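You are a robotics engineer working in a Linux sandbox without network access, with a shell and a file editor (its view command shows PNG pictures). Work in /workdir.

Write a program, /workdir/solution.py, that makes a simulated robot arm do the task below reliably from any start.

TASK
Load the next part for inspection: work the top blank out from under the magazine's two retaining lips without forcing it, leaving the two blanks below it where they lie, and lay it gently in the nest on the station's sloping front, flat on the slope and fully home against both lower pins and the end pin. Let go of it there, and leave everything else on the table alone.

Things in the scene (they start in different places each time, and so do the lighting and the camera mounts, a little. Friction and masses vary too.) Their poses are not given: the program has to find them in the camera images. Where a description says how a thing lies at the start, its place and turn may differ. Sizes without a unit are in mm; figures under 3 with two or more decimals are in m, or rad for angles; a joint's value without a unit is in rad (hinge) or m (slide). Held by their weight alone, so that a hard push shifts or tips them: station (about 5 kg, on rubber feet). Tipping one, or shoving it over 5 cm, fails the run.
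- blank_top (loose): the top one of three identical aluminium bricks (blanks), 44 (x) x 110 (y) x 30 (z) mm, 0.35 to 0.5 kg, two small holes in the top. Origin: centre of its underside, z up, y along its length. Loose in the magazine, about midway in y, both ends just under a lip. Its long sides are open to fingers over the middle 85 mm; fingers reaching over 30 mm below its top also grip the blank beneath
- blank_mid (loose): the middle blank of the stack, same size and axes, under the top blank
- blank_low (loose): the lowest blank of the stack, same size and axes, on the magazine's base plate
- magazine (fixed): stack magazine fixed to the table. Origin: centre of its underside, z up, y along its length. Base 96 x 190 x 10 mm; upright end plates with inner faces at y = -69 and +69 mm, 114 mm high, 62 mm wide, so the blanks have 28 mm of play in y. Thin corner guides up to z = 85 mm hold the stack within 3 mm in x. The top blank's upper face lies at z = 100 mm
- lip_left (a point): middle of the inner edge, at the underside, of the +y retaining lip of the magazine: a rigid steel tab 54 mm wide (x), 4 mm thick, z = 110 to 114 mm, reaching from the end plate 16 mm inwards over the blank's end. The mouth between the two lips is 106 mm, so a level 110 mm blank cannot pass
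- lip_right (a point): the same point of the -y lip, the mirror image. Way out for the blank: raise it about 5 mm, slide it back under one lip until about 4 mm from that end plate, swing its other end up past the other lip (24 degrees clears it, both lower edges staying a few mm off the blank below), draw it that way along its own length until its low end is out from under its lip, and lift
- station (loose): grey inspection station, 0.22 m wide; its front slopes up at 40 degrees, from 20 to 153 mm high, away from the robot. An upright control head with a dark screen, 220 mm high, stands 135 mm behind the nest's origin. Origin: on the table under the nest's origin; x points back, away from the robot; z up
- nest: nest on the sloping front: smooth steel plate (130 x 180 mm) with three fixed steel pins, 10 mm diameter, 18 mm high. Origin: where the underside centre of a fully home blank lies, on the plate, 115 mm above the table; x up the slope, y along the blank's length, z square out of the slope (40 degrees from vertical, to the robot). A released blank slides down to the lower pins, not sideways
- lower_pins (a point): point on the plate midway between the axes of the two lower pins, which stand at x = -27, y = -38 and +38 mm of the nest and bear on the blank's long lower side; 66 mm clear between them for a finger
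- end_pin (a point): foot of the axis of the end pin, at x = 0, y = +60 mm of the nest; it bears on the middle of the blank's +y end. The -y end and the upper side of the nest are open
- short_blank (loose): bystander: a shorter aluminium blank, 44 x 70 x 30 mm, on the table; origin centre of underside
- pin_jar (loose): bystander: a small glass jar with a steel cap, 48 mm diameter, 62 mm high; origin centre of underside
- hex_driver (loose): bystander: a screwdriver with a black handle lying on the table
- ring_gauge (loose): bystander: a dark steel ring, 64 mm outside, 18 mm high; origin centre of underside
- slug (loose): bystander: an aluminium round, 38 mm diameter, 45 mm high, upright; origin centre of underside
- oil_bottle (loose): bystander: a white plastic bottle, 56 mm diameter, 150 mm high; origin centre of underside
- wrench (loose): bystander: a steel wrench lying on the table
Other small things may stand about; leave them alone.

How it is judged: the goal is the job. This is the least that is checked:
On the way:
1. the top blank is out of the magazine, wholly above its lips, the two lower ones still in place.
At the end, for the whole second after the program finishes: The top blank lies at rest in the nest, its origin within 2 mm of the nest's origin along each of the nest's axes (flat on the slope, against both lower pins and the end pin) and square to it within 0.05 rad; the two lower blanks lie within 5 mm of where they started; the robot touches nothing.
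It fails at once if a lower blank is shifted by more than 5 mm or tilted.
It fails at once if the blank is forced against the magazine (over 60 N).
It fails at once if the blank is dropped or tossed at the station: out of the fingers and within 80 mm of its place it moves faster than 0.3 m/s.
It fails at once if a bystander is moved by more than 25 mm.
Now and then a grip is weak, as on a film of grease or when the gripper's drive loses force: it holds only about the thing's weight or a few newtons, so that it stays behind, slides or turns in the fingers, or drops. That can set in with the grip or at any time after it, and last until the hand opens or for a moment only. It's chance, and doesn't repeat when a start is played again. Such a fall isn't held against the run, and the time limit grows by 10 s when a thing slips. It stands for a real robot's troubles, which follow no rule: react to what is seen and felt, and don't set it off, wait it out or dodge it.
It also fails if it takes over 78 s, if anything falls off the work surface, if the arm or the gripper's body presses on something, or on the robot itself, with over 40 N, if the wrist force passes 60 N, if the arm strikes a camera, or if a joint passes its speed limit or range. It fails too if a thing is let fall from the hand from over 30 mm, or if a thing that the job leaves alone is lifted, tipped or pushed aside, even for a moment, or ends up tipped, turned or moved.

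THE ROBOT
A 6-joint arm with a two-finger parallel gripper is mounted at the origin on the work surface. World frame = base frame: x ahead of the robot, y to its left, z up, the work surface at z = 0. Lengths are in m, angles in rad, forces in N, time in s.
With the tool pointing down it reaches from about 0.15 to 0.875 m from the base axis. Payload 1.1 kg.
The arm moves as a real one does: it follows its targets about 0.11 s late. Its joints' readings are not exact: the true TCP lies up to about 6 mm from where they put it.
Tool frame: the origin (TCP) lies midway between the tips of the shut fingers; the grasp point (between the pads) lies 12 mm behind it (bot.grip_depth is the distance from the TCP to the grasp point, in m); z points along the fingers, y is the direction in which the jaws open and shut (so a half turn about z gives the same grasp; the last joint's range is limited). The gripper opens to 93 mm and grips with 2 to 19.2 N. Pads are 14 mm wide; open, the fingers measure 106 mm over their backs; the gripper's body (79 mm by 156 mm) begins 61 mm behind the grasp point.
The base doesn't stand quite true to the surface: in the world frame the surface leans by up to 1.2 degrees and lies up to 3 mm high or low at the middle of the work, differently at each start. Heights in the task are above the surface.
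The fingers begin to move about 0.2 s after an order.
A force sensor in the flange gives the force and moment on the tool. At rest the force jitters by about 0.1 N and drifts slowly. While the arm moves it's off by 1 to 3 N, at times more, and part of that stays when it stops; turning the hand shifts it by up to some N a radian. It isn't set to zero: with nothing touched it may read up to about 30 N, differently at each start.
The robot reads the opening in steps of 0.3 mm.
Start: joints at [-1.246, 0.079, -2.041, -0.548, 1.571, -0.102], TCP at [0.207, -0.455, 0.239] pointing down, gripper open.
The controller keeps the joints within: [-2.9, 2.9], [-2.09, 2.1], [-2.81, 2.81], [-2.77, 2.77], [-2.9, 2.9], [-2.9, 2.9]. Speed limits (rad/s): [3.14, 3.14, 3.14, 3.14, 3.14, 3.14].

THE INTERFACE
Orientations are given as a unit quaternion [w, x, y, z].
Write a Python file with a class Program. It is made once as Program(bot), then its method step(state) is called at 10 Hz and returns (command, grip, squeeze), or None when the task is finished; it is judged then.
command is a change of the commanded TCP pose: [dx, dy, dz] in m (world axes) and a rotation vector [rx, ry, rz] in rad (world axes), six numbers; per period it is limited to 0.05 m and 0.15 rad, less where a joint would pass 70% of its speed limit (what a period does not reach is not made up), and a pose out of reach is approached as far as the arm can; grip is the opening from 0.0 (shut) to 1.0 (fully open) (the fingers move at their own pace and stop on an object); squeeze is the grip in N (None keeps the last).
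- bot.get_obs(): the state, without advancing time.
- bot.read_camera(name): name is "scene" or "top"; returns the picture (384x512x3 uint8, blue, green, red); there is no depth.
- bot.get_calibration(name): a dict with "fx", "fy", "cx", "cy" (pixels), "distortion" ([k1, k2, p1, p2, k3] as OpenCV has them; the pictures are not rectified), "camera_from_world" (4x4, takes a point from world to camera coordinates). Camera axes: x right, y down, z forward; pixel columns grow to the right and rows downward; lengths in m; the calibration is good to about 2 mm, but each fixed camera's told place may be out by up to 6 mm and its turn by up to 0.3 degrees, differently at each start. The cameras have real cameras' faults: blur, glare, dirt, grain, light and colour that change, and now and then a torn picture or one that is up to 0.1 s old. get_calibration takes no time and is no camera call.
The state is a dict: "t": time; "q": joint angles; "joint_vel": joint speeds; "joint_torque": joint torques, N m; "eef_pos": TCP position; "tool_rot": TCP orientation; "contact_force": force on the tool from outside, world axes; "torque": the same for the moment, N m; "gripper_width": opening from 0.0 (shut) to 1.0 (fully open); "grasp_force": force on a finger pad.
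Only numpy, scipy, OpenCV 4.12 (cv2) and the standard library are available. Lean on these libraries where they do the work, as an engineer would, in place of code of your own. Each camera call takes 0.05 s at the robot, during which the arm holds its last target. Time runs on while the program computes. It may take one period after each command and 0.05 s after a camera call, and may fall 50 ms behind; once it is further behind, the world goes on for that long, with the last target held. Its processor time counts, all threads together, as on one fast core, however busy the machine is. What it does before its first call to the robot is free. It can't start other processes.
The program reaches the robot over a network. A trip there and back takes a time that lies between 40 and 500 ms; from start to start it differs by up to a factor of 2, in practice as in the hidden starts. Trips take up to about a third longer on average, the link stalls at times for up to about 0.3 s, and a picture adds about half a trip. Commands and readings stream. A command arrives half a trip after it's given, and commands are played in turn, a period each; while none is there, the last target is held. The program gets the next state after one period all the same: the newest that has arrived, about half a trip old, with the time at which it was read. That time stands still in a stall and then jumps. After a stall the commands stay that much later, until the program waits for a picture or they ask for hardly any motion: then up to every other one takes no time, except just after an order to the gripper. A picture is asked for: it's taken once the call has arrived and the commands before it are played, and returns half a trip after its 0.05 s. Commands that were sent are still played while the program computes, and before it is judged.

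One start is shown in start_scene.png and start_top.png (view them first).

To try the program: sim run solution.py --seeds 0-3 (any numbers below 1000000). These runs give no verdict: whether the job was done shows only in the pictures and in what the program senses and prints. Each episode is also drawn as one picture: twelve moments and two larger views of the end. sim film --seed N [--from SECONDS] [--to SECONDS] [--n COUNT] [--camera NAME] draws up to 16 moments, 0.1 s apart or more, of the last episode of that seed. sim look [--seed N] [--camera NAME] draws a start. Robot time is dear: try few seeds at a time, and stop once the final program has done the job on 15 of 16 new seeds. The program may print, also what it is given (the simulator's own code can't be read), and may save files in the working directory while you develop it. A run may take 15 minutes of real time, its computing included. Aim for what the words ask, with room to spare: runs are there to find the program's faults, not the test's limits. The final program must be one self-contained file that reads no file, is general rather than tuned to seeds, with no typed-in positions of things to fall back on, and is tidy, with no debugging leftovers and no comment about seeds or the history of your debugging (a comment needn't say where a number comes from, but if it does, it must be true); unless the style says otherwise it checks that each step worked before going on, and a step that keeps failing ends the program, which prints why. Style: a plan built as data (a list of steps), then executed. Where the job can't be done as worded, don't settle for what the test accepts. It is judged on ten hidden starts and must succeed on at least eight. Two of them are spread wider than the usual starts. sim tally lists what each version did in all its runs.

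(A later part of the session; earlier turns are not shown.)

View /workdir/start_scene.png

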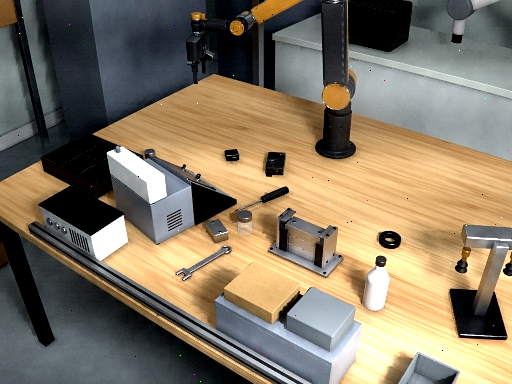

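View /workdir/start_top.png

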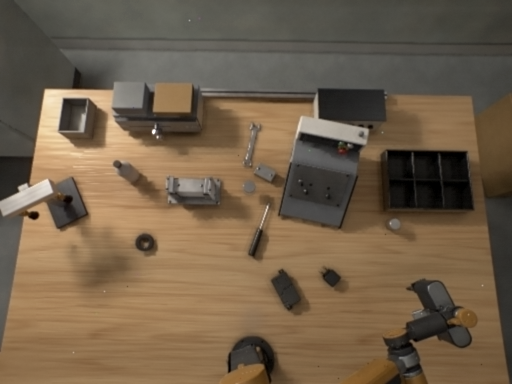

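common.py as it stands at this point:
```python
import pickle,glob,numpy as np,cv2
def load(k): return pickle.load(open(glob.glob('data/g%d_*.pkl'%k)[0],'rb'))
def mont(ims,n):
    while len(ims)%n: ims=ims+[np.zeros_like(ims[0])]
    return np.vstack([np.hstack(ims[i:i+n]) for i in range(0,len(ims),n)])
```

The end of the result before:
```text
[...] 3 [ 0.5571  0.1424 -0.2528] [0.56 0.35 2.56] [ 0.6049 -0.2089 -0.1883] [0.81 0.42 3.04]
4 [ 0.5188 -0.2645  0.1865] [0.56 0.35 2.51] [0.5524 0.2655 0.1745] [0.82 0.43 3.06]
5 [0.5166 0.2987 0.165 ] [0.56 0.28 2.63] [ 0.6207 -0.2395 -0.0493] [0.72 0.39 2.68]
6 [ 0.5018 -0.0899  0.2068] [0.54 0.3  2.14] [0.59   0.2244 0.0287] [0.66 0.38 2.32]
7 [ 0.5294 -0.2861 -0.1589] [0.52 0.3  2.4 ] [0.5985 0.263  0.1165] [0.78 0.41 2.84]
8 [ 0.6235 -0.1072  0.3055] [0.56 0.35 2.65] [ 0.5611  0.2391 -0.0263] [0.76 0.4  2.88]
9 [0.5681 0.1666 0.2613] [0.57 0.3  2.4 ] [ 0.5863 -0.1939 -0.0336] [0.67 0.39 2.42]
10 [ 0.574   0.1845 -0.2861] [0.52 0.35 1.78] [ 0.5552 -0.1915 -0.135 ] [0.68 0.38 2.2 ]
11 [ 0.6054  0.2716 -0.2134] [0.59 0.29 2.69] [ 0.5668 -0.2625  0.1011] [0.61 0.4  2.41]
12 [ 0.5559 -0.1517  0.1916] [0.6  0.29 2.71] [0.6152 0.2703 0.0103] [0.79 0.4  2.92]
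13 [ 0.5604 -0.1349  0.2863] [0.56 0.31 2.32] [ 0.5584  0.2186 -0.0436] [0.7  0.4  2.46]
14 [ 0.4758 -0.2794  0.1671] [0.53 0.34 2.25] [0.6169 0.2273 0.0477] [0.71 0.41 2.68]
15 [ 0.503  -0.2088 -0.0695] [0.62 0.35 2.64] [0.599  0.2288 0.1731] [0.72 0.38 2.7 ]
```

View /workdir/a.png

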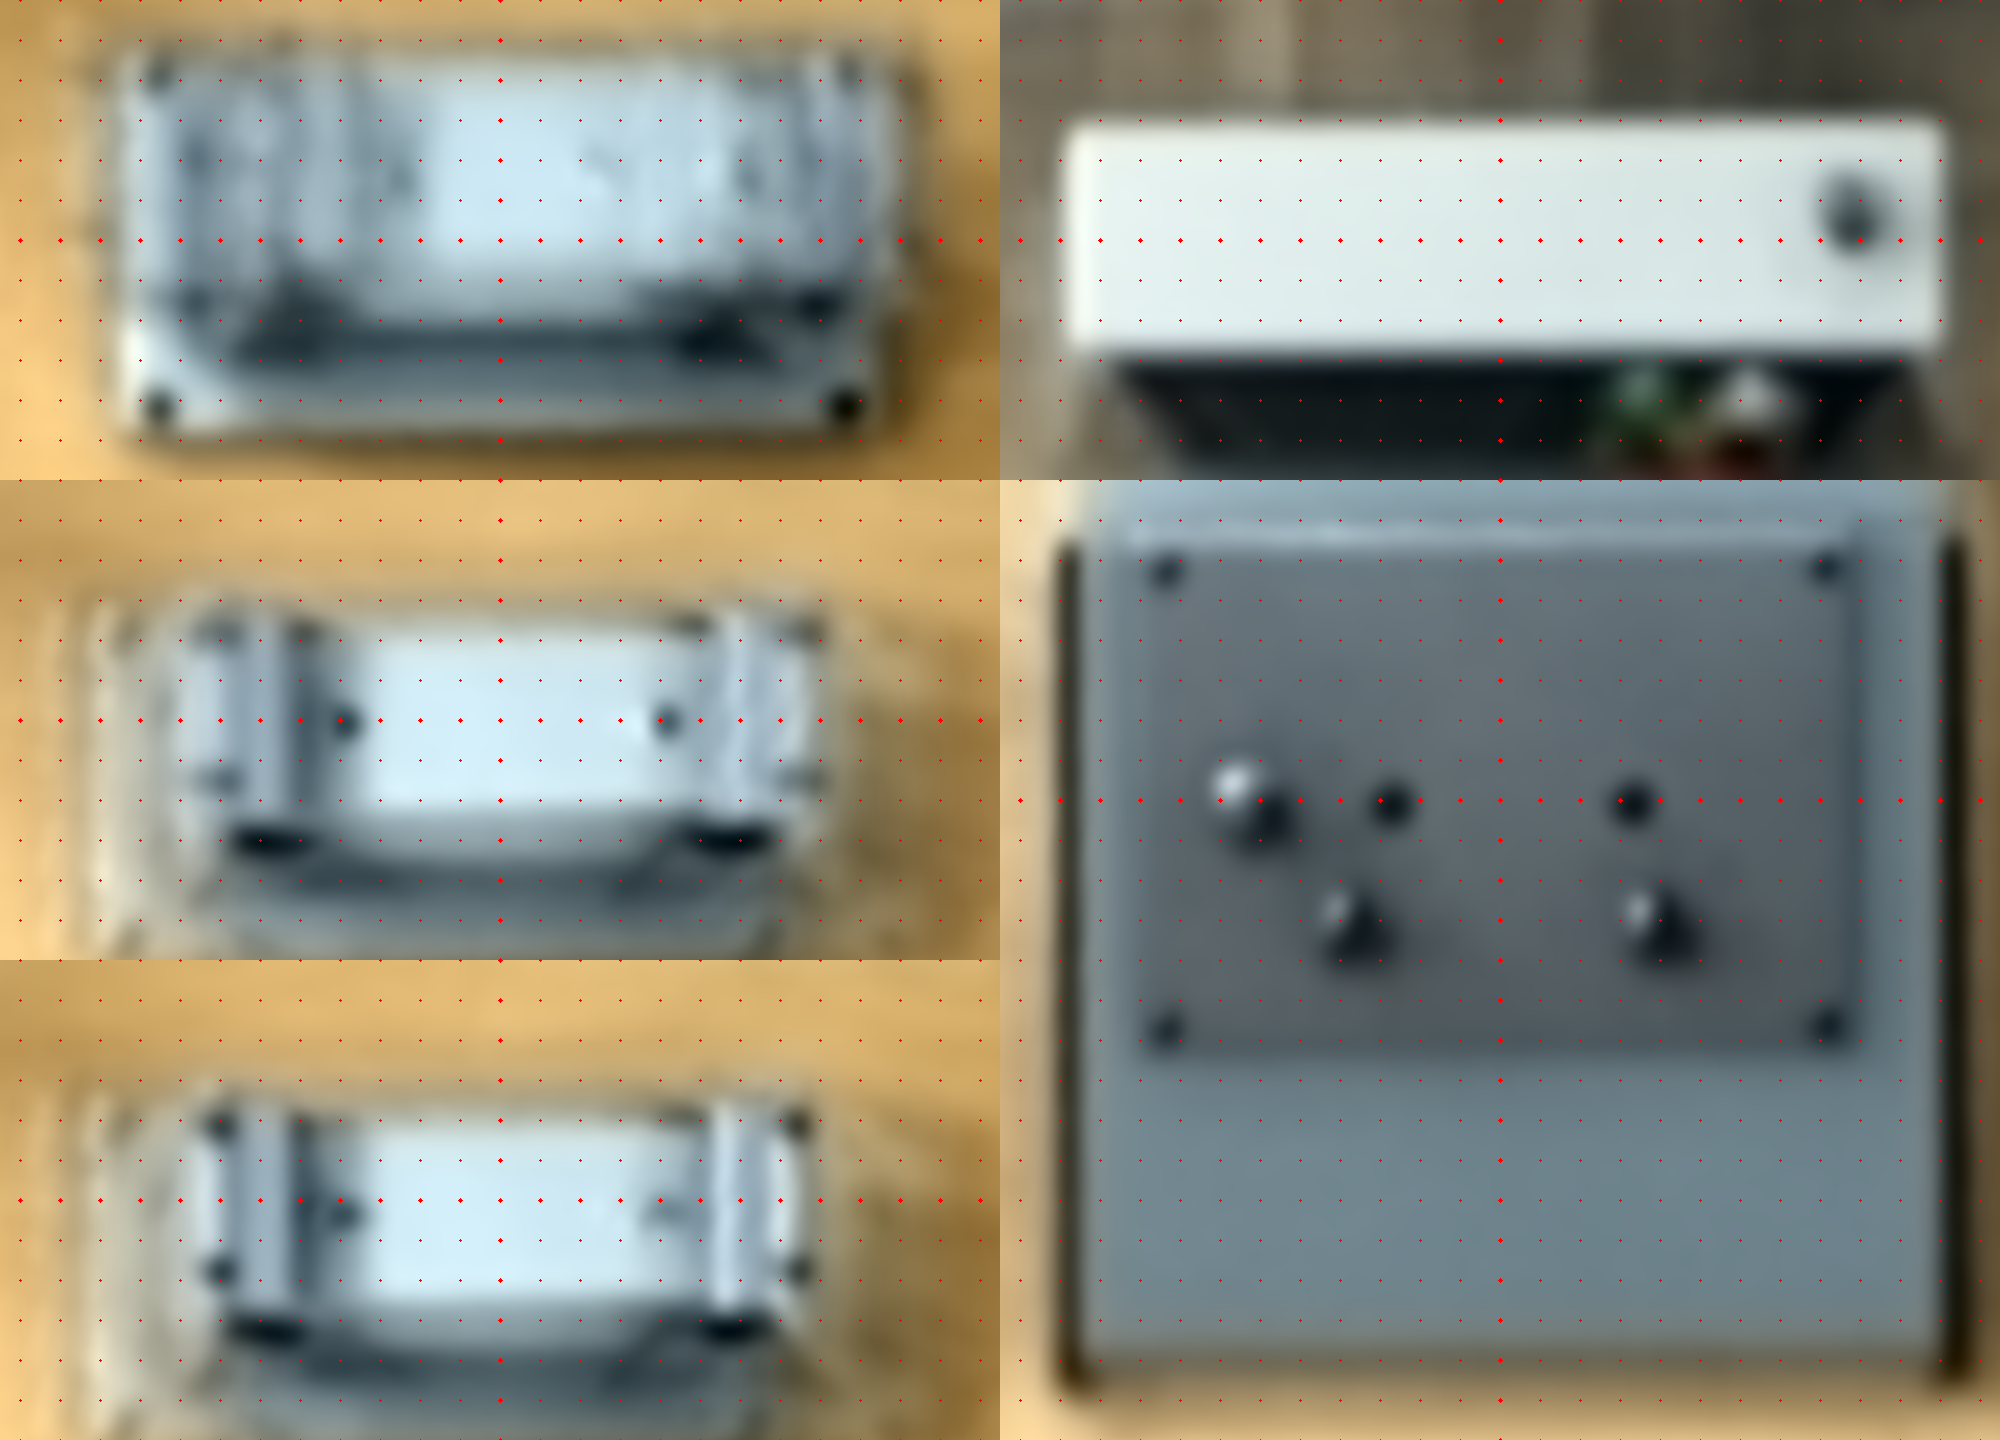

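```bash
cd /workdir; cat > p_vision.py <<'E'
import cv2
import numpy as np
from scipy.optimize import minimize
from scipy.spatial.transform import Rotation

MM = 1e-3
X, Y, Z = np.eye(3)
SLOPE = np.radians(40)
NEST_HEIGHT = 115 * MM


def turn(axis, angle):
    return Rotation.from_rotvec(np.asarray(axis) * angle).as_matrix()


class Frame:
    """A rigid pose: origin p and rotation matrix R."""

    def __init__(self, p, R):
        self.p, self.R = np.array(p, float), np.array(R, float)

    def __matmul__(self, other):
        return Frame(self.p + self.R @ other.p, self.R @ other.R)

    def to_world(self, points):
        return np.asarray(points) @ self.R.T + self.p

    def to_local(self, points):
        return (np.asarray(points) - self.p) @ self.R

    def shifted(self, offset):
        return Frame(self.to_world(offset), self.R)


def on_table(x, y, yaw):
    return Frame([x, y, 0], turn(Z, yaw))


NEST_ON_STATION = Frame([0, 0, NEST_HEIGHT], turn(Y, -SLOPE))


# ---------------------------------------------------------------- vision

def rectangle(x0, x1, y0, y1, z):
    corners = [(x0, y0, z), (x1, y0, z), (x1, y1, z), (x0, y1, z)]
    return list(zip(corners, corners[1:] + corners[:1]))


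def mirrored(x, y, z):
    return [(sx * x, sy * y, z) for sx in ((1, -1) if x else (1,)) for sy in (1, -1)]


def on_nest(points_mm):
    return NEST_ON_STATION.to_world(np.array(points_mm) * MM) / MM


class Model:
    """What the top camera sees of a thing: straight edges and dark spots, in mm."""

    def __init__(self, edges, spots):
        self.edges = np.array(edges, float) * MM
        self.spots = np.array(spots, float).reshape(-1, 3) * MM

    def sample(self, spacing):
        points, tangents = [], []
        for a, b in self.edges:
            length = np.linalg.norm(b - a)
            n = max(1, round(length / spacing))
            points += [a + (b - a) * (i + 0.5) / n for i in range(n)]
            tangents += [(b - a) / length] * n
        return np.array(points), np.array(tangents)


MAGAZINE = Model(
    edges=[((-48, -95, 5), (-48, 95, 5)), ((48, -95, 10), (48, -70, 10)), ((48, 95, 10), (48, 70, 10)),
           ((-48, -95, 10), (48, -95, 10)), ((-48, 95, 10), (48, 95, 10)),
           ((-22, -50, 100), (-22, 50, 100)), ((22, -50, 100), (22, 50, 100)),
           *rectangle(-29, 29, 53, 77, 114), *rectangle(-29, 29, -77, -53, 114)],
    spots=mirrored(41, 86, 11) + mirrored(18, 72.5, 115))
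STATION = Model(
    edges=[((-107, -110, 15), (-107, 110, 15)),
           ((-107, 112, 20), (51, 112, 153)), ((-107, -112, 20), (51, -112, 153)),
           *rectangle(135, 191, -110, 110, 220), *on_nest(rectangle(-65, 65, -90, 90, 0))],
    spots=on_nest(mirrored(57, 82, 0) + mirrored(0, 30, 0)))


class View:
    """One picture with its calibration."""

    EDGE_NOISE = 0.04
    CELL = 3 * MM

    def __init__(self, calibration, image):
        self.cal = calibration
        self.T = np.array(calibration["camera_from_world"])
        log = np.log(cv2.GaussianBlur(image.astype(np.float32), (0, 0), 0.6) + 12)
        self.shade = log.mean(2)
        self.features = np.dstack([self.shade, 2 * (log[..., 2] - log[..., 0])])
        self.gradient = np.dstack([cv2.Sobel(self.features, -1, 1, 0), cv2.Sobel(self.features, -1, 0, 1)]) / 8
        self.darkness = cv2.GaussianBlur(self.shade, (0, 0), 1.6) - self.shade

    def project(self, points):
        p = points @ self.T[:3, :3].T + self.T[:3, 3]
        x, y = p[..., 0] / p[..., 2], p[..., 1] / p[..., 2]
        k1, k2, p1, p2, k3 = self.cal["distortion"]
        r2 = x * x + y * y
        radial = 1 + r2 * (k1 + r2 * (k2 + r2 * k3))
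        u = x * radial + 2 * p1 * x * y + p2 * (r2 + 2 * x * x)
        v = y * radial + 2 * p2 * x * y + p1 * (r2 + 2 * y * y)
        return np.stack([self.cal["fx"] * u + self.cal["cx"], self.cal["fy"] * v + self.cal["cy"]], -1)

    def lookup(self, image, points):
        """The image's values at an (n, m, 3) array of world points."""
        return cv2.remap(image, self.project(points).astype(np.float32), None, cv2.INTER_CUBIC,
                         borderMode=cv2.BORDER_REPLICATE)

    def search(self, model, yaws, x_range=(0.25, 0.85), y_range=(-0.5, 0.5)):
        """Best (x, y, yaw) of a model on a grid over the table, and its edge score (at most 1)."""
        points, tangents = model.sample(12 * MM)
        margin = int(np.linalg.norm(points[:, :2], axis=1).max() / self.CELL) + 2
        xs, ys = (np.arange(lo - margin * self.CELL, hi + margin * self.CELL, self.CELL) for lo, hi in (x_range, y_range))
        gx, gy = np.meshgrid(xs, ys, indexing="ij")
        levels = np.round(points[:, 2] / (15 * MM)).astype(int)
        direction = {}
        for level in set(levels):
            plane = np.dstack([gx, gy, np.full_like(gx, points[levels == level, 2].mean())])
            flat = cv2.GaussianBlur(self.lookup(self.features, plane), (0, 0), 0.8)
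            dx, dy = cv2.Sobel(flat, -1, 0, 1) / 8, cv2.Sobel(flat, -1, 1, 0) / 8
            norm = (dx * dx + dy * dy).sum(2) + self.EDGE_NOISE ** 2
            direction[level] = (dx * dx - dy * dy).sum(2) / norm, 2 * (dx * dy).sum(2) / norm
        h, w = len(xs) - 2 * margin, len(ys) - 2 * margin
        scores = np.zeros((len(yaws), h, w), np.float32)
        for score, yaw in zip(scores, yaws):
            cells = np.round((points @ turn(Z, yaw).T)[:, :2] / self.CELL).astype(int) + margin
            angles = (2 * (np.arctan2(tangents[:, 1], tangents[:, 0]) + yaw)).astype(np.float32)
            for (i, j), level, angle in zip(cells, levels, angles):
                c, s = direction[level]
                score -= np.cos(angle) * c[i:i + h, j:j + w] + np.sin(angle) * s[i:i + h, j:j + w]
        k, i, j = np.unravel_index(scores.argmax(), scores.shape)
        return np.array([xs[i + margin], ys[j + margin], yaws[k]]), scores.max() / len(points)

    def fit(self, model, frame):
        """How well the model, put at a frame, lies on the picture's edges and spots."""
        points, tangents = model.sample(4 * MM)
        world = frame.to_world(points)
        along = self.project(frame.to_world(points + MM * tangents)) - self.project(world)
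        along /= np.linalg.norm(along, axis=1, keepdims=True)
        g = self.lookup(self.gradient, world[None])[0]
        across = along[:, :1] * g[:, 2:] - along[:, 1:] * g[:, :2]
        quality = np.log1p((across ** 2).sum(1) / self.EDGE_NOISE ** 2).mean()
        if len(model.spots):
            dark = self.lookup(self.darkness, frame.to_world(model.spots)[None])
            quality += np.arcsinh(dark / 0.1).mean()
        return quality

    def refine(self, model, guess, place=on_table):
        simplex = guess + np.vstack([np.zeros(3), np.diag([2 * MM, 2 * MM, 0.02])])
        result = minimize(lambda pose: -self.fit(model, place(*pose)), guess, method="Nelder-Mead",
                          options=dict(initial_simplex=simplex, xatol=2e-4, fatol=1e-3, maxfev=150))
        return result.x

E
cat > t_vis.py <<'E'
from p_vision import *
from common import *
import time
old=np.load('data/fine.npy')
for k in range(16):
    d=load(k);o=[]
    for im in (np.mean(d['top'],0),d['top'][0],d['top'][1]):
        t=time.process_time();v=View(d['top_cal'],im)
        m,a=v.search(MAGAZINE,np.radians(np.arange(-48,49,3)));s,b=v.search(STATION,np.radians(np.arange(-40,41,2)))
        t1=time.process_time()-t
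        o.append(np.r_[v.refine(MAGAZINE,m),v.refine(STATION,s)]);t=time.process_time()-t
    print(k,np.round((o[0]-old[k].ravel())*1e3,1),np.round((o[1]-o[2])*1e3,1),round(a,2),round(b,2),round(t1,2),round(t,2))
E
python3 t_vis.py
cat > e1_tail.py <<'E'
import pickle,os
DOWN=np.array([[0,-1,0],[-1,0,0],[0,0,-1.]])
def rotm(q): return Rotation.from_quat([q[1],q[2],q[3],q[0]]).as_matrix()
class Program:
    def __init__(s,bot):
        s.bot=bot;s.g=s.run();s.log=[];s.grip=1.;s.sq=10;s.tag=''
    def step(s,st):
        s.st=st
        try: c=next(s.g)
        except StopIteration:
            pickle.dump(s.log,open('data/e1.pkl','wb'));return None
        s.log.append((s.tag,st,s.cmd.p.copy(),s.cmd.R.copy()))
        return c,s.grip,s.sq
    def send(s,F):
        c=np.r_[F.p-s.cmd.p,Rotation.from_matrix(F.R@s.cmd.R.T).as_rotvec()];s.cmd=F;return c
    def move(s,F,T):
        A=s.cmd;rv=Rotation.from_matrix(F.R@A.R.T).as_rotvec();n=round(T*10)
        for i in range(1,n+1):
            u=.5-.5*np.cos(np.pi*i/n); yield s.send(Frame(A.p+u*(F.p-A.p),turn(rv,u)@A.R))
    def wait(s,n):
        for i in range(n): yield np.zeros(6)
    def touch(s,d,v,L,th=4):
        f0=s.st['contact_force']
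        for i in range(int(L/v*10)):
            if -(s.st['contact_force']-f0)@d>th: break
            yield s.send(Frame(s.cmd.p+d*v/10,s.cmd.R))
        yield from s.wait(8)
    def run(s):
        s.cmd=Frame(s.st['eef_pos'],rotm(s.st['tool_rot']))
        v=View(s.bot.get_calibration('top'),np.mean([s.bot.read_camera('top') for i in range(2)],0))
        M=on_table(*v.refine(MAGAZINE,v.search(MAGAZINE,np.radians(np.arange(-48,49,3)))[0]));print(M.p,M.R)
        s.grip=0.
        s.tag='up';yield from s.move(Frame(s.cmd.p+[0,0,.06],s.cmd.R),.6)
        s.tag='go';yield from s.move(M@Frame([0,0,.28],DOWN),2.5)
        yield from s.move(M@Frame([0,0,.118],DOWN),1.2);yield from s.wait(10)
        s.tag='z';yield from s.touch(-Z,.008,.035)
        z=s.st['eef_pos'][2]
        s.tag='zup';yield from s.move(Frame(s.cmd.p+[0,0,.008],s.cmd.R),.5);yield from s.wait(6)
        A=s.cmd
        for sg in (1,-1):
            s.tag='y';yield from s.move(Frame(A.p+M.R[:,1]*.03*sg,A.R),1);yield from s.wait(6)
            s.tag='ytouch';yield from s.touch(M.R[:,1]*sg,.008,.035)
        s.tag='back';yield from s.move(A,1);s.grip=1.;yield from s.wait(15)
        s.tag='down';yield from s.move(Frame([*A.p[:2],z-.022],A.R),1);yield from s.wait(5)
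        s.tag='grip';s.grip=0;s.sq=5;yield from s.wait(20)
        s.tag='firm';s.sq=19.2;yield from s.wait(6)
        s.tag='lift';yield from s.move(Frame(s.cmd.p+[0,0,.005],s.cmd.R),1);yield from s.wait(8)
        s.tag='x+';yield from s.touch(M.R[:,0],.005,.008)
        s.tag='x-';yield from s.touch(-M.R[:,0],.005,.012,12)
E
cat p_vision.py e1_tail.py > e1.py; sim run e1.py --seeds 1
cat > show.py <<'E'
import pickle,sys,numpy as np
from scipy.spatial.transform import Rotation as Ro
np.set_printoptions(precision=1,suppress=True,linewidth=200,floatmode='fixed')
L=pickle.load(open(sys.argv[1],'rb'));f0=L[0][1]['contact_force'];m0=L[0][1]['torque']
a,b=map(float,sys.argv[2:4]) if len(sys.argv)>2 else (0,999)
for tag,s,p,R in L:
    if not a<=s['t']<=b: continue
    q=s['tool_rot'];e=(Ro.from_quat([*q[1:],q[0]])*Ro.from_matrix(R).inv()).as_rotvec()
    print('%5.2f %-8s'%(s['t'],tag[:14]),s['eef_pos']*1e3,(s['eef_pos']-p)*1e3,np.round(e*1e3).astype(int),'F',s['contact_force']-f0,'M',np.round((s['torque']-m0)*1e3).astype(int),'w %.1f g %.1f'%(s['gripper_width']*93,s['grasp_force']))
E
python3 show.py data/e1.pkl 0 17
```

```bash
cd /workdir; python3 show.py data/e1.pkl 17 99
```

```text
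0 [  0.5  -0.1 -13.3  -0.2  -1.4  -1.5] [ 0.1  0.  -1.5 -0.   0.   0.3] 0.46 0.8 0.99 1.22
1 [ 1.4 -5.7 -6.3 -0.9 -0.9  4.7] [-0.1  0.1  1.9 -0.1  0.1 -0.1] 0.64 0.8 1.08 1.22
2 [ 0.2 -0.5  4.6  0.4  2.5 -4.6] [-0.  -0.  -0.4 -0.1 -0.1  1.6] 0.59 0.69 0.99 1.15
3 [-0.8 -1.2  3.5 -0.8 -1.1  2.2] [ 0.   0.2 -1.5  0.4 -0.2  1.8] 0.57 0.81 0.9 1.08
4 [ 0.   1.3 -4.8 -1.3 -0.8  4.4] [ 0.  -0.2 -0.3 -0.1 -0.   0.5] 0.56 0.82 0.94 1.17
5 [ 0.2 -0.9  3.  -0.3 -0.2 -1.5] [-0.1 -0.  -0.5 -0.2 -0.1  0.8] 0.56 0.74 1.01 1.21
6 [-0.7 -0.4 -3.3 -1.3  2.8 -6.8] [-0.1  0.  -0.4  0.  -0.1  0.4] 0.53 0.69 1.01 1.23
7 [  0.4  -0.7 -11.7  -0.8  -0.5   5.9] [ 0.2  0.1 -1.1  0.  -0.1 -0.2] 0.53 0.79 0.98 1.17
8 [ 0.3 -0.3 -4.7 -1.3 -0.7  6.4] [ 0.  -0.1 -1.1 -0.2  0.1 -0.3] 0.56 0.75 1.11 1.36
9 [ 1.8 -1.6 -2.5  0.7 -0.9 -3.6] [ 0.  -0.1 -2.4 -0.1  0.  -1.1] 0.57 0.7 0.98 1.18
10 [-0.8 -1.4  3.8 -0.6 -1.  -3.1] [ 0.3  0.2 -0.8  0.4  0.1 -0.9] 0.46 0.7 0.95 1.18
11 [-1.3 -1.3  3.7 -3.5 -0.7 -3.1] [-0.   0.   0.  -0.1  0.1  0.3] 0.59 0.62 0.8 0.97
12 [ 0.6 -5.1  9.1 -0.8 -0.7  7.6] [-0.2 -0.   1.4 -0.2 -0.1  0.5] 0.61 0.8 0.76 0.9
13 [ 0.1 -1.9  6.7 -0.5  0.6  4.5] [ 0.   0.  -0.8  0.1 -0.1 -0.3] 0.56 0.74 1.03 1.17
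14 [ 0.7 -0.2  3.6 -0.3 -0.2  5.7] [-0.1 -0.1  1.5 -0.3 -0.1 -2.3] 0.53 0.73 0.98 1.13
15 [-0.6 -1.5  1.4 -0.1 -0.2  8.2] [ 0.   0.1  0.2 -0.1  0.1 -1.4] 0.62 0.76 0.82 0.96
seed 1: ran (35.33 s, 0.13 s of it while the program computed)
  peaks (forces smoothed over 0.04 s; joint_speed as a share of its limit): {'wrist_N': 15.53, 'joint_speed': 0.24}
  printed:
    [ 0.65715236 -0.13614969  0.        ] [[ 0.96332397 -0.26834106  0.        ]
     [ 0.26834106  0.96332397  0.        ]
     [ 0.          0.          1.        ]]
seed 1 drawn, picture: /workdir/pics/film_17_1.png
1 run
 0.00 up       [ 206.8 -454.5  237.7] [ 0.0  0.0 -4.0] [0 0 0] F [0.0 0.0 0.0] M [0 0 0] w 93.0 g 0.0
 0.53 up       [ 206.8 -454.5  237.9] [ -0.0  -0.0 -14.9] [0 0 0] F [-0.2  0.3 -0.2] M [-17   2   1] w 93.0 g 0.0
 0.63 up       [ 206.7 -454.3  238.4] [ -0.1   0.3 -29.4] [1 0 0] F [-0.0  0.4 -0.7] M [-3 -4  4] w 93.0 g 0.0
 0.73 up       [ 206.7 -454.2  243.4] [ -0.1   0.3 -39.3] [2 1 0] F [-0.7  0.7 -2.1] M [  0  -2 -14] w 91.9 g 0.0
 0.83 up       [ 206.8 -454.7  255.1] [  0.0  -0.1 -38.7] [0 0 0] F [-0.2  0.4 -0.1] M [ 1 -5  5] w 70.1 g 0.0
 0.93 up       [ 206.9 -455.0  270.0] [  0.1  -0.4 -27.8] [-1  0  0] F [-0.9  0.7 -0.8] M [ 2 -9  1] w 41.4 g 0.0
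 1.03 go       [ 207.0 -455.2  284.5] [ -1.6  -1.9 -13.2] [-3 -1  1] F [-0.2 -0.6  1.5] M [-15  -6  -4] w 12.2 g 0.0
 1.13 go       [ 207.1 -455.3  294.7] [-6.8 -5.8 -2.7] [-5 -2  2] F [0.0 0.6 0.3] M [-16 -15   3] w 1.4 g 0.0
 1.23 go       [ 207.2 -455.0  298.3] [-15.4 -11.7   1.2] [-4 -1  5] F [-0.4  0.5  0.5] M [-23  15  -5] w 0.6 g 0.0
 1.33 go       [ 209.4 -453.5  298.5] [-25.2 -18.6   1.9] [-2 -1  7] F [ 0.2 -0.0  0.8] M [-27  10   5] w 0.6 g 0.0
 1.43 go       [ 215.4 -449.7  298.7] [-34.4 -25.6   2.6] [-3 -1 10] F [ 1.2  1.1 -1.0] M [-18  18  -9] w 0.6 g 0.0
 1.53 go       [ 224.6 -442.8  297.9] [-43.2 -31.4   2.6] [-1  0 14] F [-0.5  1.0  0.3] M [-17  -1  -7] w 0.6 g 0.0
 1.63 go       [ 237.2 -434.0  297.4] [-51.3 -37.2   2.9] [-1  0 17] F [-0.9  1.1 -0.5] M [-18   2   5] w 0.6 g 0.0
 1.73 go       [ 252.7 -423.1  296.9] [-58.6 -42.4   3.3] [-2  0 20] F [-0.4  0.9 -0.3] M [-28   7   7] w 0.6 g 0.0
 1.83 go       [ 271.0 -410.2  296.2] [-65.1 -47.1   3.6] [-2  0 22] F [-0.4  0.2  1.6] M [-23  12 -12] w 0.6 g 0.0
 1.93 go       [ 291.8 -395.5  295.7] [-70.6 -50.9   4.1] [-2 -1 24] F [ 1.4  0.7 -0.8] M [-17   9   5] w 0.6 g 0.0
 2.03 go       [ 314.5 -378.7  295.2] [-75.3 -53.5   4.6] [-3 -1 26] F [-0.1  1.0 -0.1] M [-4  5 16] w 0.6 g 0.0
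 2.13 go       [ 339.1 -360.8  293.9] [-78.7 -55.5   4.5] [-2 -1 27] F [-2.1  2.0 -0.5] M [-7 -1 -6] w 0.6 g 0.0
 2.23 go       [ 365.4 -342.3  293.0] [-80.7 -56.9   4.7] [-2 -1 28] F [ 2.2  0.3 -0.8] M [-24   4  18] w 0.6 g 0.0
 2.33 go       [ 392.8 -322.9  292.0] [-81.4 -57.4   4.8] [-2 -1 28] F [ 0.1 -0.2  0.6] M [-13  -3  13] w 0.6 g 0.0
 2.43 go       [ 420.7 -303.1  290.9] [-80.8 -57.0   4.8] [-2 -1 28] F [-1.3 -1.4 -0.1] M [-10   0  -1] w 0.6 g 0.0
 2.53 go       [ 448.9 -283.2  289.9] [-79.0 -55.7   4.8] [-2 -1 28] F [-1.0  1.3  0.2] M [-3 -2  2] w 0.6 g 0.0
 2.63 go       [ 476.9 -263.6  289.0] [-75.7 -53.5   4.9] [-2 -2 27] F [-0.2  0.2  0.9] M [-8  3 -8] w 0.6 g 0.0
 2.73 go       [ 504.1 -244.3  288.0] [-71.4 -50.4   4.7] [-2 -2 26] F [-1.0 -0.6  0.9] M [ 1  1 -2] w 0.6 g 0.0
 2.83 go       [ 530.2 -225.8  286.9] [-66.0 -46.5   4.5] [-2 -2 24] F [-0.2  0.1  0.5] M [ -3 -19  -4] w 0.6 g 0.0
 2.93 go       [ 554.6 -208.3  285.9] [-59.5 -41.8   4.2] [-2 -2 22] F [-1.4  0.1  1.5] M [-16  -9  -5] w 0.6 g 0.0
 3.03 go       [ 577.2 -192.3  284.9] [-52.1 -36.4   3.8] [-2 -2 20] F [ 0.6 -0.1 -0.4] M [ 11 -18  17] w 0.6 g 0.0
 3.13 go       [ 597.5 -177.8  284.1] [-43.9 -30.5   3.4] [-2 -2 17] F [-1.4  0.1  1.1] M [-13 -18  14] w 0.6 g 0.0
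 3.23 go       [ 615.1 -165.2  283.3] [-35.0 -24.1   3.0] [-2 -1 14] F [ 0.5  0.2 -1.5] M [ -4 -27   7] w 0.6 g 0.0
 3.33 go       [ 629.9 -154.7  282.6] [-25.5 -17.3   2.5] [-2 -1 11] F [-1.5  0.1 -1.2] M [  7 -26 -11] w 0.6 g 0.0
 3.43 go       [ 641.5 -146.4  282.0] [-15.6 -10.2   2.0] [-2 -1  7] F [ 0.0 -0.1  0.5] M [ -4 -25  16] w 0.6 g 0.0
 3.53 go       [ 650.0 -140.8  281.5] [-7.2 -4.6  4.3] [-2 -1  4] F [-1.4  0.4 -0.7] M [ 15 -27  17] w 0.6 g 0.0
 3.63 go       [ 655.0 -137.7  281.0] [-2.2 -1.5 11.9] [-2 -1  2] F [ 0.1 -0.2 -0.9] M [  4 -22  20] w 0.6 g 0.0
 3.73 go       [ 656.7 -136.8  280.3] [-0.4 -0.6 24.0] [-2  0  1] F [-0.6  0.2 -0.5] M [ 10 -18  34] w 0.6 g 0.0
 3.83 go       [ 657.9 -137.1  278.1] [ 0.8 -0.9 38.6] [-3 -4  0] F [-0.8  0.3 -0.1] M [ -9 -14   6] w 0.6 g 0.0
 3.93 go       [ 657.9 -137.1  269.4] [ 0.8 -0.9 49.4] [-3 -4  0] F [-1.2  0.3 -0.6] M [ -9 -17  21] w 0.6 g 0.0
 4.03 go       [ 657.7 -137.0  255.3] [ 0.5 -0.8 56.3] [-3 -2  0] F [-0.7  1.2 -0.3] M [ -2 -11  17] w 0.6 g 0.0
 4.13 go       [ 657.7 -137.0  238.2] [ 0.5 -0.8 60.2] [-3 -2  0] F [-0.2 -0.0  0.5] M [-18  -4  18] w 0.6 g 0.0
 4.23 go       [ 657.7 -137.0  218.7] [ 0.5 -0.8 60.2] [-3 -1  0] F [ 0.1 -0.9 -0.3] M [-12  -1  27] w 0.6 g 0.0
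 4.33 go       [ 657.6 -137.0  197.7] [ 0.4 -0.8 56.0] [-2 -1  0] F [-0.9 -0.6  1.1] M [-16 -14   9] w 0.6 g 0.0
 4.43 go       [ 657.5 -136.9  176.9] [ 0.3 -0.8 48.1] [-2  0  0] F [-0.3 -0.5  0.5] M [ -6 -11   6] w 0.6 g 0.0
 4.53 go       [ 657.2 -136.9  158.3] [ 0.1 -0.7 37.5] [-2  1  0] F [-0.0  0.3  0.2] M [-20 -17  10] w 0.6 g 0.0
 4.63 go       [ 657.2 -136.9  142.5] [ 0.1 -0.7 24.5] [-2  1  0] F [1.2 0.1 0.0] M [-16 -21  30] w 0.6 g 0.0
 4.73 go       [ 657.0 -136.8  129.6] [-0.1 -0.7 11.6] [-2  1  0] F [0.1 0.0 0.4] M [-16 -17  23] w 0.6 g 0.0
 4.83 go       [ 657.0 -136.8  121.7] [-0.1 -0.6  3.7] [-2  2  0] F [-0.3  0.0  0.4] M [-29   2  17] w 0.6 g 0.0
 4.93 go       [ 657.2 -136.9  119.1] [ 0.1 -0.7  1.1] [-2  1  0] F [-0.8 -0.3  0.2] M [-24  -1   4] w 0.6 g 0.0
 5.03 go       [ 657.5 -136.9  119.1] [ 0.3 -0.8  1.1] [-2 -1  0] F [-0.4 -0.4  0.3] M [-29 -13  18] w 0.6 g 0.0
 5.13 go       [ 657.5 -136.9  119.1] [ 0.4 -0.8  1.1] [-2 -1  0] F [-0.1 -0.2  0.5] M [-23 -14   4] w 0.6 g 0.0
 5.23 go       [ 657.5 -136.9  119.1] [ 0.4 -0.8  1.1] [-2 -1  0] F [-0.5 -0.2  0.7] M [-21 -13  10] w 0.6 g 0.0
 5.33 go       [ 657.5 -136.9  119.1] [ 0.4 -0.8  1.1] [-2 -1  0] F [-0.6 -0.0  0.2] M [-29 -18   6] w 0.6 g 0.0
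 5.43 go       [ 657.4 -136.9  119.0] [ 0.2 -0.8  1.0] [-2 -1  0] F [-0.2 -0.6  0.5] M [-14 -20  11] w 0.6 g 0.0
 5.53 go       [ 657.4 -136.9  119.0] [ 0.2 -0.7  1.0] [-2 -1  0] F [-0.3 -0.5  1.0] M [-32  -7  11] w 0.6 g 0.0
 5.63 go       [ 657.4 -136.7  119.0] [ 0.2 -0.6  1.0] [-2 -1  0] F [-0.4 -0.3  0.7] M [-23 -11   4] w 0.6 g 0.0
 5.73 z        [ 657.4 -136.7  119.0] [ 0.3 -0.5  1.8] [-2 -1  0] F [-0.8 -0.4  0.8] M [-24  -7   0] w 0.6 g 0.0
 5.83 z        [ 657.4 -136.7  119.0] [ 0.3 -0.5  2.6] [-2 -1  0] F [-0.9 -0.6  0.8] M [-13  -2  11] w 0.6 g 0.0
 5.93 z        [ 657.5 -136.7  118.8] [ 0.3 -0.5  3.2] [-2 -1  0] F [-0.8 -0.5  0.5] M [-27  12   3] w 0.6 g 0.0
 6.03 z        [ 657.4 -136.7  118.0] [ 0.3 -0.5  3.2] [-2 -1  0] F [-1.0 -0.9  1.0] M [-28  -2   6] w 0.6 g 0.0
 6.13 z        [ 657.3 -136.6  117.1] [ 0.2 -0.5  3.1] [-2  0  0] F [-0.4  0.2  0.2] M [-16 -18  10] w 0.6 g 0.0
 6.23 z        [ 657.4 -136.6  116.3] [ 0.2 -0.5  3.1] [-2  0  0] F [-0.9  0.3  0.0] M [-22 -10   3] w 0.6 g 0.0
 6.33 z        [ 657.4 -136.7  115.5] [ 0.2 -0.5  3.1] [-2  0  0] F [-1.5  0.6 -0.1] M [-12  -1   2] w 0.6 g 0.0
 6.43 z        [ 657.4 -136.7  114.7] [ 0.2 -0.5  3.1] [-2  0  0] F [-0.7  0.8  0.4] M [ -5 -10  -2] w 0.6 g 0.0
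 6.53 z        [ 657.4 -136.7  114.0] [ 0.2 -0.5  3.2] [-2  0  0] F [-0.6  0.1 -0.0] M [ -2 -12  16] w 0.6 g 0.0
 6.63 z        [ 657.4 -136.7  113.2] [ 0.2 -0.5  3.2] [-2  0  0] F [-0.0  0.2  0.2] M [-19 -11  18] w 0.6 g 0.0
 6.73 z        [ 657.4 -136.7  112.4] [ 0.2 -0.5  3.2] [-2  0  0] F [-0.7 -0.2  0.5] M [-24 -18  28] w 0.6 g 0.0
 6.83 z        [ 657.4 -136.7  111.6] [ 0.2 -0.5  3.2] [-2  0  0] F [-0.4  0.3 -0.1] M [-24  -6  14] w 0.6 g 0.0
 6.93 z        [ 657.4 -136.7  110.8] [ 0.2 -0.5  3.2] [-2  0  0] F [-0.4  0.5  0.0] M [ -4 -16  29] w 0.6 g 0.0
 7.03 z        [ 657.4 -136.7  110.0] [ 0.2 -0.5  3.2] [-2  0  0] F [0.5 0.1 0.2] M [-21 -17  23] w 0.6 g 0.0
 7.13 z        [ 657.4 -136.7  109.2] [ 0.2 -0.5  3.2] [-2  0  0] F [-0.5  0.0  0.8] M [-16 -11  22] w 0.6 g 0.0
 7.23 z        [ 657.4 -136.7  108.4] [ 0.2 -0.5  3.2] [-2  0  0] F [-0.3 -0.6  0.1] M [ -1 -11  23] w 0.6 g 0.0
 7.33 z        [ 657.4 -136.7  107.6] [ 0.2 -0.5  3.2] [-2  0  0] F [-0.8 -0.2  0.4] M [-20 -16  -2] w 0.6 g 0.0
 7.43 z        [ 657.4 -136.7  106.8] [ 0.2 -0.5  3.2] [-2  0  0] F [-0.5 -0.1  0.8] M [-22  -8   7] w 0.6 g 0.0
 7.53 z        [ 657.4 -136.7  106.0] [ 0.2 -0.5  3.2] [-2  0  0] F [-1.1 -0.1 -0.1] M [-14   1   7] w 0.6 g 0.0
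 7.63 z        [ 657.4 -136.7  105.2] [ 0.2 -0.5  3.2] [-2  0  0] F [-0.5  0.1  0.2] M [-31  -9  21] w 0.6 g 0.0
 7.73 z        [ 657.4 -136.7  104.4] [ 0.2 -0.5  3.2] [-2  0  0] F [-0.3 -0.0  0.8] M [-14 -13  18] w 0.6 g 0.0
 7.83 z        [ 657.4 -136.7  103.6] [ 0.2 -0.5  3.2] [-2  0  0] F [-0.6 -0.1  0.7] M [-15  -4  22] w 0.6 g 0.0
 7.93 z        [ 657.4 -136.7  102.8] [ 0.2 -0.5  3.2] [-2  0  0] F [-0.2 -0.4  0.7] M [-22   3  13] w 0.6 g 0.0
 8.03 z        [ 657.4 -136.7  102.0] [ 0.2 -0.5  3.2] [-2  0  0] F [-0.1 -0.5  0.7] M [-28 -13  24] w 0.6 g 0.0
 8.13 z        [ 657.4 -136.7  101.2] [ 0.2 -0.5  3.2] [-2  0  0] F [-0.0  0.0  0.7] M [-27 -27  20] w 0.6 g 0.0
 8.23 z        [ 657.4 -136.7  100.4] [ 0.2 -0.5  3.2] [-2  0  0] F [-0.1  0.5  0.2] M [-10  -8  16] w 0.6 g 0.0
 8.33 z        [ 657.4 -136.7   99.6] [ 0.2 -0.5  3.2] [-2  0  0] F [-0.2 -0.4  0.6] M [-29  -1  26] w 0.6 g 0.0
 8.43 z        [ 657.4 -136.7   98.8] [ 0.2 -0.5  3.2] [-2  0  0] F [-0.5  0.3  0.2] M [ -5 -11   9] w 0.6 g 0.0
 8.53 z        [ 657.4 -136.7   98.0] [ 0.2 -0.5  3.2] [-2  0  0] F [-0.9 -0.1  0.6] M [-11  -2  12] w 0.6 g 0.0
 8.63 z        [ 657.4 -136.7   97.2] [ 0.2 -0.5  3.2] [-2  0  0] F [-1.0  0.2  0.8] M [-18 -16  17] w 0.6 g 0.0
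 8.73 z        [ 657.4 -136.7   96.4] [ 0.2 -0.5  3.2] [-2  0  0] F [-0.4 -0.1  0.1] M [-18  -4  15] w 0.6 g 0.0
 8.83 z        [ 657.4 -136.7   95.6] [ 0.2 -0.5  3.2] [-2  0  0] F [-0.9  0.0  0.8] M [ -6 -11  14] w 0.6 g 0.0
 8.93 z        [ 657.4 -136.7   94.8] [ 0.2 -0.5  3.2] [-2  0  0] F [-1.1 -0.1  0.2] M [-26  -8   8] w 0.6 g 0.0
 9.03 z        [ 657.4 -136.7   94.0] [ 0.2 -0.5  3.2] [-2  0  0] F [-0.3 -0.4  0.0] M [-12 -11  17] w 0.6 g 0.0
 9.13 z        [ 657.6 -136.7   93.6] [ 0.5 -0.6  3.6] [-3 -1  0] F [-2.1  0.3  3.1] M [ 68 248  14] w 0.6 g 1.4
 9.23 z        [ 658.0 -136.8   93.6] [ 0.8 -0.7  3.6] [-3 -3  0] F [-2.2  0.7  5.8] M [100 332   6] w 0.6 g 2.6
 9.33 z        [ 658.4 -136.9   93.5] [ 1.3 -0.8  3.5] [-3 -5  0] F [-2.8  1.1  8.0] M [139 413   2] w 0.6 g 3.7
 9.43 z        [ 658.7 -137.0   93.5] [ 1.5 -0.8  3.5] [-4 -6  0] F [-2.8  1.1  8.8] M [156 444   2] w 0.6 g 4.3
 9.53 z        [ 658.7 -137.0   93.5] [ 1.6 -0.9  3.5] [-4 -6  0] F [-3.2  0.8  8.6] M [165 439   5] w 0.6 g 4.2
 9.63 z        [ 658.7 -137.0   93.5] [ 1.6 -0.9  3.5] [-4 -6  0] F [-2.5  1.2  8.4] M [160 432   8] w 0.6 g 4.2
 9.73 z        [ 658.7 -137.0   93.5] [ 1.6 -0.9  3.5] [-4 -6  0] F [-3.0  1.0  8.8] M [162 426  -2] w 0.6 g 4.2
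 9.83 z        [ 658.7 -137.0   93.5] [ 1.6 -0.9  3.5] [-4 -6  0] F [-2.9  1.0  8.7] M [157 441  -2] w 0.6 g 4.2
 9.93 z        [ 658.7 -137.0   93.5] [ 1.6 -0.9  3.5] [-4 -6  0] F [-2.6  1.4  8.8] M [149 437   9] w 0.6 g 4.2
10.03 zup      [ 658.7 -137.0   93.5] [ 1.6 -0.9  2.7] [-4 -6  0] F [-2.9  1.0  8.7] M [149 431  -1] w 0.6 g 4.2
10.13 zup      [ 658.7 -137.0   93.5] [ 1.6 -0.9  0.7] [-4 -6  0] F [-3.3  1.0  8.8] M [155 437   1] w 0.6 g 4.2
10.23 zup      [ 658.7 -137.0   93.5] [ 1.6 -0.9 -1.8] [-4 -6  0] F [-3.1  0.9  8.9] M [147 436   6] w 0.6 g 4.2
10.33 zup      [ 658.7 -137.0   93.5] [ 1.5 -0.9 -3.8] [-4 -6  0] F [-1.8  0.7  8.6] M [ 77 211  14] w 0.6 g 4.3
10.43 zup      [ 658.2 -136.9   93.6] [ 1.0 -0.7 -4.4] [-3 -3  0] F [ 1.3 -0.5  4.2] M [-124 -288   20] w 0.6 g 1.6
10.53 zup      [ 656.8 -136.5   93.9] [-0.4 -0.3 -4.1] [-1  3  0] F [-0.2  0.2 -0.5] M [-14  -3  19] w 0.6 g 0.0
10.63 zup      [ 656.6 -136.4   95.7] [-0.6 -0.3 -2.3] [-1  3  0] F [-0.0  0.0 -0.6] M [-7 -7 22] w 0.6 g 0.0
10.73 zup      [ 656.6 -136.4   97.1] [-0.6 -0.3 -0.9] [-1  2  0] F [-0.1 -0.3 -0.1] M [ -1 -11  29] w 0.6 g 0.0
10.83 zup      [ 656.6 -136.4   97.6] [-0.5 -0.3 -0.4] [-2  2  0] F [ 0.0 -0.4 -0.4] M [-19  -4  29] w 0.6 g 0.0
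10.93 zup      [ 656.8 -136.5   97.9] [-0.4 -0.3 -0.1] [-2  1  0] F [-0.2 -0.4 -0.2] M [-10   5  16] w 0.6 g 0.0
11.03 zup      [ 657.1 -136.6   98.3] [-0.1 -0.4  0.3] [-2  1  0] F [ 0.1  0.2 -0.0] M [  0 -11  15] w 0.6 g 0.0
11.13 y        [ 657.2 -136.6   98.5] [ 0.2 -1.2  0.5] [-2  0  0] F [-0.1  0.1 -0.1] M [ -7 -23  17] w 0.6 g 0.0
11.23 y        [ 657.2 -136.8   98.6] [ 0.9 -3.4  0.6] [-2  0  0] F [-0.2 -0.4 -0.2] M [-10 -10  28] w 0.6 g 0.0
11.33 y        [ 657.3 -136.8   98.8] [ 1.8 -6.6  0.8] [-2  0  0] F [-0.2 -0.0 -0.3] M [-17 -17  27] w 0.6 g 0.0
11.43 y        [ 657.4 -136.8   99.2] [  3.0 -10.7   1.2] [-2 -1 -1] F [-0.6 -0.5 -0.4] M [-38 -12  25] w 0.6 g 0.0
11.53 y        [ 656.9 -135.2   99.5] [  3.8 -13.5   1.5] [-3 -1 -2] F [ 0.1 -1.2 -0.0] M [-24 -20  18] w 0.6 g 0.0
11.63 y        [ 655.8 -131.5   99.2] [  3.9 -14.3   1.2] [-2 -1 -1] F [-1.0 -0.5 -0.1] M [ -9 -19  10] w 0.6 g 0.0
11.73 y        [ 654.6 -127.0   99.0] [  3.8 -13.8   1.0] [-2 -1 -1] F [-0.0 -0.6 -0.7] M [ -6 -13  23] w 0.6 g 0.0
11.83 y        [ 653.4 -122.3   98.9] [  3.5 -12.3   0.9] [-2 -1  0] F [-0.5 -0.9  1.0] M [-34 -17  17] w 0.6 g 0.0
11.93 y        [ 652.1 -117.7   98.9] [ 2.8 -9.8  0.9] [-2 -1  0] F [ 0.1 -0.7  0.6] M [-18 -20  19] w 0.6 g 0.0
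12.03 y        [ 651.0 -113.7   98.9] [ 1.9 -6.5  0.9] [-2  0  0] F [ 0.4 -0.9  0.3] M [-10  -3  21] w 0.6 g 0.0
12.13 y        [ 650.2 -110.6   98.9] [ 1.1 -3.3  0.9] [-2  0  0] F [-0.4 -0.3 -0.2] M [-15 -16  10] w 0.6 g 0.0
12.23 y        [ 649.6 -108.6   98.9] [ 0.5 -1.4  0.9] [-2  0  0] F [-0.9  0.4  0.2] M [-17  -5   9] w 0.6 g 0.0
12.33 y        [ 649.4 -107.9   98.8] [ 0.3 -0.7  0.8] [-2  0  0] F [-0.3 -0.6  0.5] M [-22 -16  16] w 0.6 g 0.0
12.43 y        [ 649.3 -107.9   98.8] [ 0.2 -0.6  0.8] [-2  0  0] F [-0.6 -0.7  0.5] M [-11 -11  17] w 0.6 g 0.0
12.53 y        [ 649.3 -107.9   98.8] [ 0.2 -0.6  0.8] [-2  0  0] F [-0.6 -0.4  0.2] M [-18  -7  23] w 0.6 g 0.0
12.63 y        [ 649.3 -107.9   98.8] [ 0.2 -0.6  0.8] [-2  0  0] F [-0.6 -0.4  0.9] M [-35  -4  11] w 0.6 g 0.0
12.73 ytouch   [ 649.3 -107.9   98.8] [ 0.4 -1.4  0.8] [-2  0  0] F [-0.7 -0.4  0.7] M [-12 -10  10] w 0.6 g 0.0
12.83 ytouch   [ 649.3 -107.9   98.8] [ 0.6 -2.2  0.8] [-2  0  0] F [-0.7 -0.4  0.4] M [-26 -16   3] w 0.6 g 0.0
12.93 ytouch   [ 649.2 -107.8   98.7] [ 0.8 -2.9  0.7] [-2  0  0] F [-0.5 -0.1  0.5] M [-17  -6  15] w 0.6 g 0.0
13.03 ytouch   [ 649.1 -107.2   98.7] [ 0.8 -3.0  0.7] [-2  0  0] F [-0.4 -0.5  0.8] M [-27  -3  14] w 0.6 g 0.0
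13.13 ytouch   [ 648.9 -106.3   98.8] [ 0.8 -2.9  0.8] [-2  0  0] F [-0.4 -0.6  1.0] M [-21 -18   7] w 0.6 g 0.0
13.23 ytouch   [ 648.7 -105.5   98.8] [ 0.9 -2.9  0.8] [-2  0  0] F [-0.5 -0.4  0.5] M [-30  -8  17] w 0.6 g 0.0
13.33 ytouch   [ 648.5 -104.7   98.8] [ 0.9 -2.9  0.8] [-2  0  0] F [-0.2 -0.0  0.4] M [-26  -1  24] w 0.6 g 0.0
13.43 ytouch   [ 648.2 -104.0   98.8] [ 0.9 -2.9  0.8] [-2  0  0] F [-0.3 -0.1  0.6] M [-18 -16  17] w 0.6 g 0.0
13.53 ytouch   [ 648.0 -103.2   98.8] [ 0.9 -2.9  0.8] [-2  0  0] F [-0.2 -0.0  0.7] M [-14  -5  26] w 0.6 g 0.0
13.63 ytouch   [ 647.8 -102.6   98.8] [ 0.9 -3.0  0.8] [-3  0  0] F [ 0.6 -1.5 -1.0] M [-186 -173   15] w 0.6 g 0.6
13.73 ytouch   [ 647.8 -102.6   98.9] [ 1.0 -3.8  0.9] [-4 -1 -1] F [ 3.1 -2.9 -2.4] M [-527 -604   -7] w 0.6 g 1.8
13.83 ytouch   [ 647.8 -102.6   98.9] [ 1.0 -3.8  0.9] [-5 -1 -2] F [ 6.2 -5.0 -4.8] M [ -871 -1051   -14] w 0.6 g 3.1
13.93 ytouch   [ 647.7 -102.5   99.0] [ 1.0 -3.8  1.0] [-7 -2 -2] F [ 7.7 -6.0 -6.2] M [-1124 -1411   -30] w 0.6 g 4.0
14.03 ytouch   [ 647.7 -102.5   99.0] [ 1.0 -3.8  1.0] [-8 -2 -3] F [ 9.1 -6.6 -7.2] M [-1280 -1611   -20] w 0.6 g 4.6
14.13 ytouch   [ 647.7 -102.5   99.0] [ 1.0 -3.8  1.0] [-8 -2 -3] F [ 8.6 -6.8 -7.0] M [-1282 -1595   -10] w 0.6 g 4.6
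14.23 ytouch   [ 647.7 -102.5   99.0] [ 1.0 -3.8  1.0] [-8 -2 -3] F [ 9.0 -6.9 -6.9] M [-1267 -1585   -33] w 0.6 g 4.6
14.33 ytouch   [ 647.7 -102.5   99.0] [ 1.0 -3.8  1.0] [-8 -2 -3] F [ 8.9 -7.4 -6.9] M [-1278 -1593   -32] w 0.6 g 4.6
14.43 ytouch   [ 647.7 -102.5   99.0] [ 1.0 -3.8  1.0] [-8 -2 -3] F [ 8.9 -7.0 -7.1] M [-1273 -1591   -31] w 0.6 g 4.6
14.53 ytouch   [ 647.7 -102.5   99.0] [ 1.0 -3.8  1.0] [-8 -2 -3] F [ 8.7 -7.1 -6.8] M [-1278 -1594   -31] w 0.6 g 4.6
14.63 y        [ 647.7 -102.5   99.0] [ 0.5 -2.2  1.0] [-8 -2 -3] F [ 9.1 -7.6 -7.0] M [-1267 -1581   -27] w 0.6 g 4.6
14.73 y        [ 647.7 -102.5   99.0] [-0.8  2.6  1.0] [-8 -2 -3] F [ 8.6 -6.6 -6.9] M [-1265 -1604   -23] w 0.6 g 4.6
14.83 y        [ 647.7 -102.5   99.0] [-2.8  9.9  1.0] [-8 -2 -3] F [ 8.8 -6.9 -6.8] M [-1273 -1596   -18] w 0.6 g 4.6
14.93 y        [ 647.7 -102.6   99.0] [-5.5 19.0  1.0] [-6 -2 -1] F [ 2.5 -2.4 -2.5] M [-505 -598   -9] w 0.6 g 1.8
15.03 y        [ 648.5 -104.8   99.7] [-7.4 27.1  1.7] [-2 -1  2] F [-0.5 -0.4  0.1] M [27 10 17] w 0.6 g 0.0
15.13 y        [ 651.0 -112.1  100.0] [-7.8 30.1  2.0] [-2 -2  2] F [-0.6 -0.2  0.5] M [-2 -6 22] w 0.6 g 0.0
15.23 y        [ 653.6 -121.9   99.5] [-7.8 29.5  1.5] [-2 -1  1] F [-1.1  0.7 -0.7] M [16 -9 27] w 0.6 g 0.0
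15.33 y        [ 656.3 -132.6   99.1] [-7.1 26.2  1.1] [-2 -1  0] F [-0.4 -0.6 -0.6] M [-23   4  20] w 0.6 g 0.0
15.43 y        [ 659.1 -143.0   98.9] [-5.6 20.5  0.9] [-2 -1  0] F [-0.6 -0.5  1.2] M [-16  -9  12] w 0.6 g 0.0
15.53 y        [ 661.6 -152.2   98.8] [-3.6 12.9  0.8] [-2  0 -1] F [-0.8  0.6 -0.3] M [-15 -25  24] w 0.6 g 0.0
15.63 y        [ 663.5 -159.3   98.7] [-1.7  5.7  0.7] [-2  0 -1] F [-0.9 -0.6 -0.6] M [-18 -29   6] w 0.6 g 0.0
15.73 y        [ 664.8 -163.8   98.7] [-0.4  1.3  0.7] [-2  0 -1] F [-0.6  0.7 -0.5] M [-24 -15  10] w 0.6 g 0.0
15.83 y        [ 665.3 -165.4   98.7] [ 0.1 -0.4  0.7] [-2  0  0] F [-0.8  0.2 -0.3] M [-16  -8   0] w 0.6 g 0.0
15.93 y        [ 665.4 -165.6   98.8] [ 0.2 -0.5  0.8] [-2  0  0] F [-1.3  0.4 -0.2] M [ -4 -12  -3] w 0.6 g 0.0
16.03 y        [ 665.4 -165.6   98.8] [ 0.2 -0.5  0.8] [-2  0  0] F [-1.7  0.2 -0.5] M [-19  -2   4] w 0.6 g 0.0
16.13 y        [ 665.4 -165.6   98.8] [ 0.2 -0.5  0.8] [-2  0  0] F [-1.4  0.4 -0.3] M [-8 -7  9] w 0.6 g 0.0
16.23 ytouch   [ 665.4 -165.6   98.8] [0.0 0.3 0.8] [-2  0  0] F [-1.3  0.2 -0.2] M [-11 -10   8] w 0.6 g 0.0
16.33 ytouch   [ 665.4 -165.6   98.8] [-0.2  1.0  0.8] [-2  0  0] F [-1.0  0.3 -0.2] M [ -3 -12   2] w 0.6 g 0.0
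16.43 ytouch   [ 665.5 -165.6   98.9] [-0.3  1.7  0.9] [-2 -1  0] F [-1.1  0.3  0.1] M [8 5 1] w 0.6 g 0.0
16.53 ytouch   [ 665.7 -166.3   98.9] [-0.3  1.9  0.9] [-2 -1  0] F [-1.1  0.7 -0.3] M [-5 -8  7] w 0.6 g 0.0
16.63 ytouch   [ 665.9 -167.1   98.8] [-0.4  1.8  0.8] [-2  0  0] F [-0.8  0.5 -0.1] M [-9 -8 10] w 0.6 g 0.0
16.73 ytouch   [ 666.1 -168.0   98.8] [-0.4  1.7  0.8] [-2  0  0] F [-0.9  0.2  0.5] M [-6 -5 11] w 0.6 g 0.0
16.83 ytouch   [ 666.3 -168.8   98.8] [-0.4  1.7  0.8] [-2  0  0] F [-1.0  0.1 -0.4] M [-15   0   7] w 0.6 g 0.0
16.93 ytouch   [ 666.5 -169.6   98.8] [-0.4  1.7  0.8] [-2  0  0] F [-0.6  0.2  0.0] M [  0 -12   6] w 0.6 g 0.0
```

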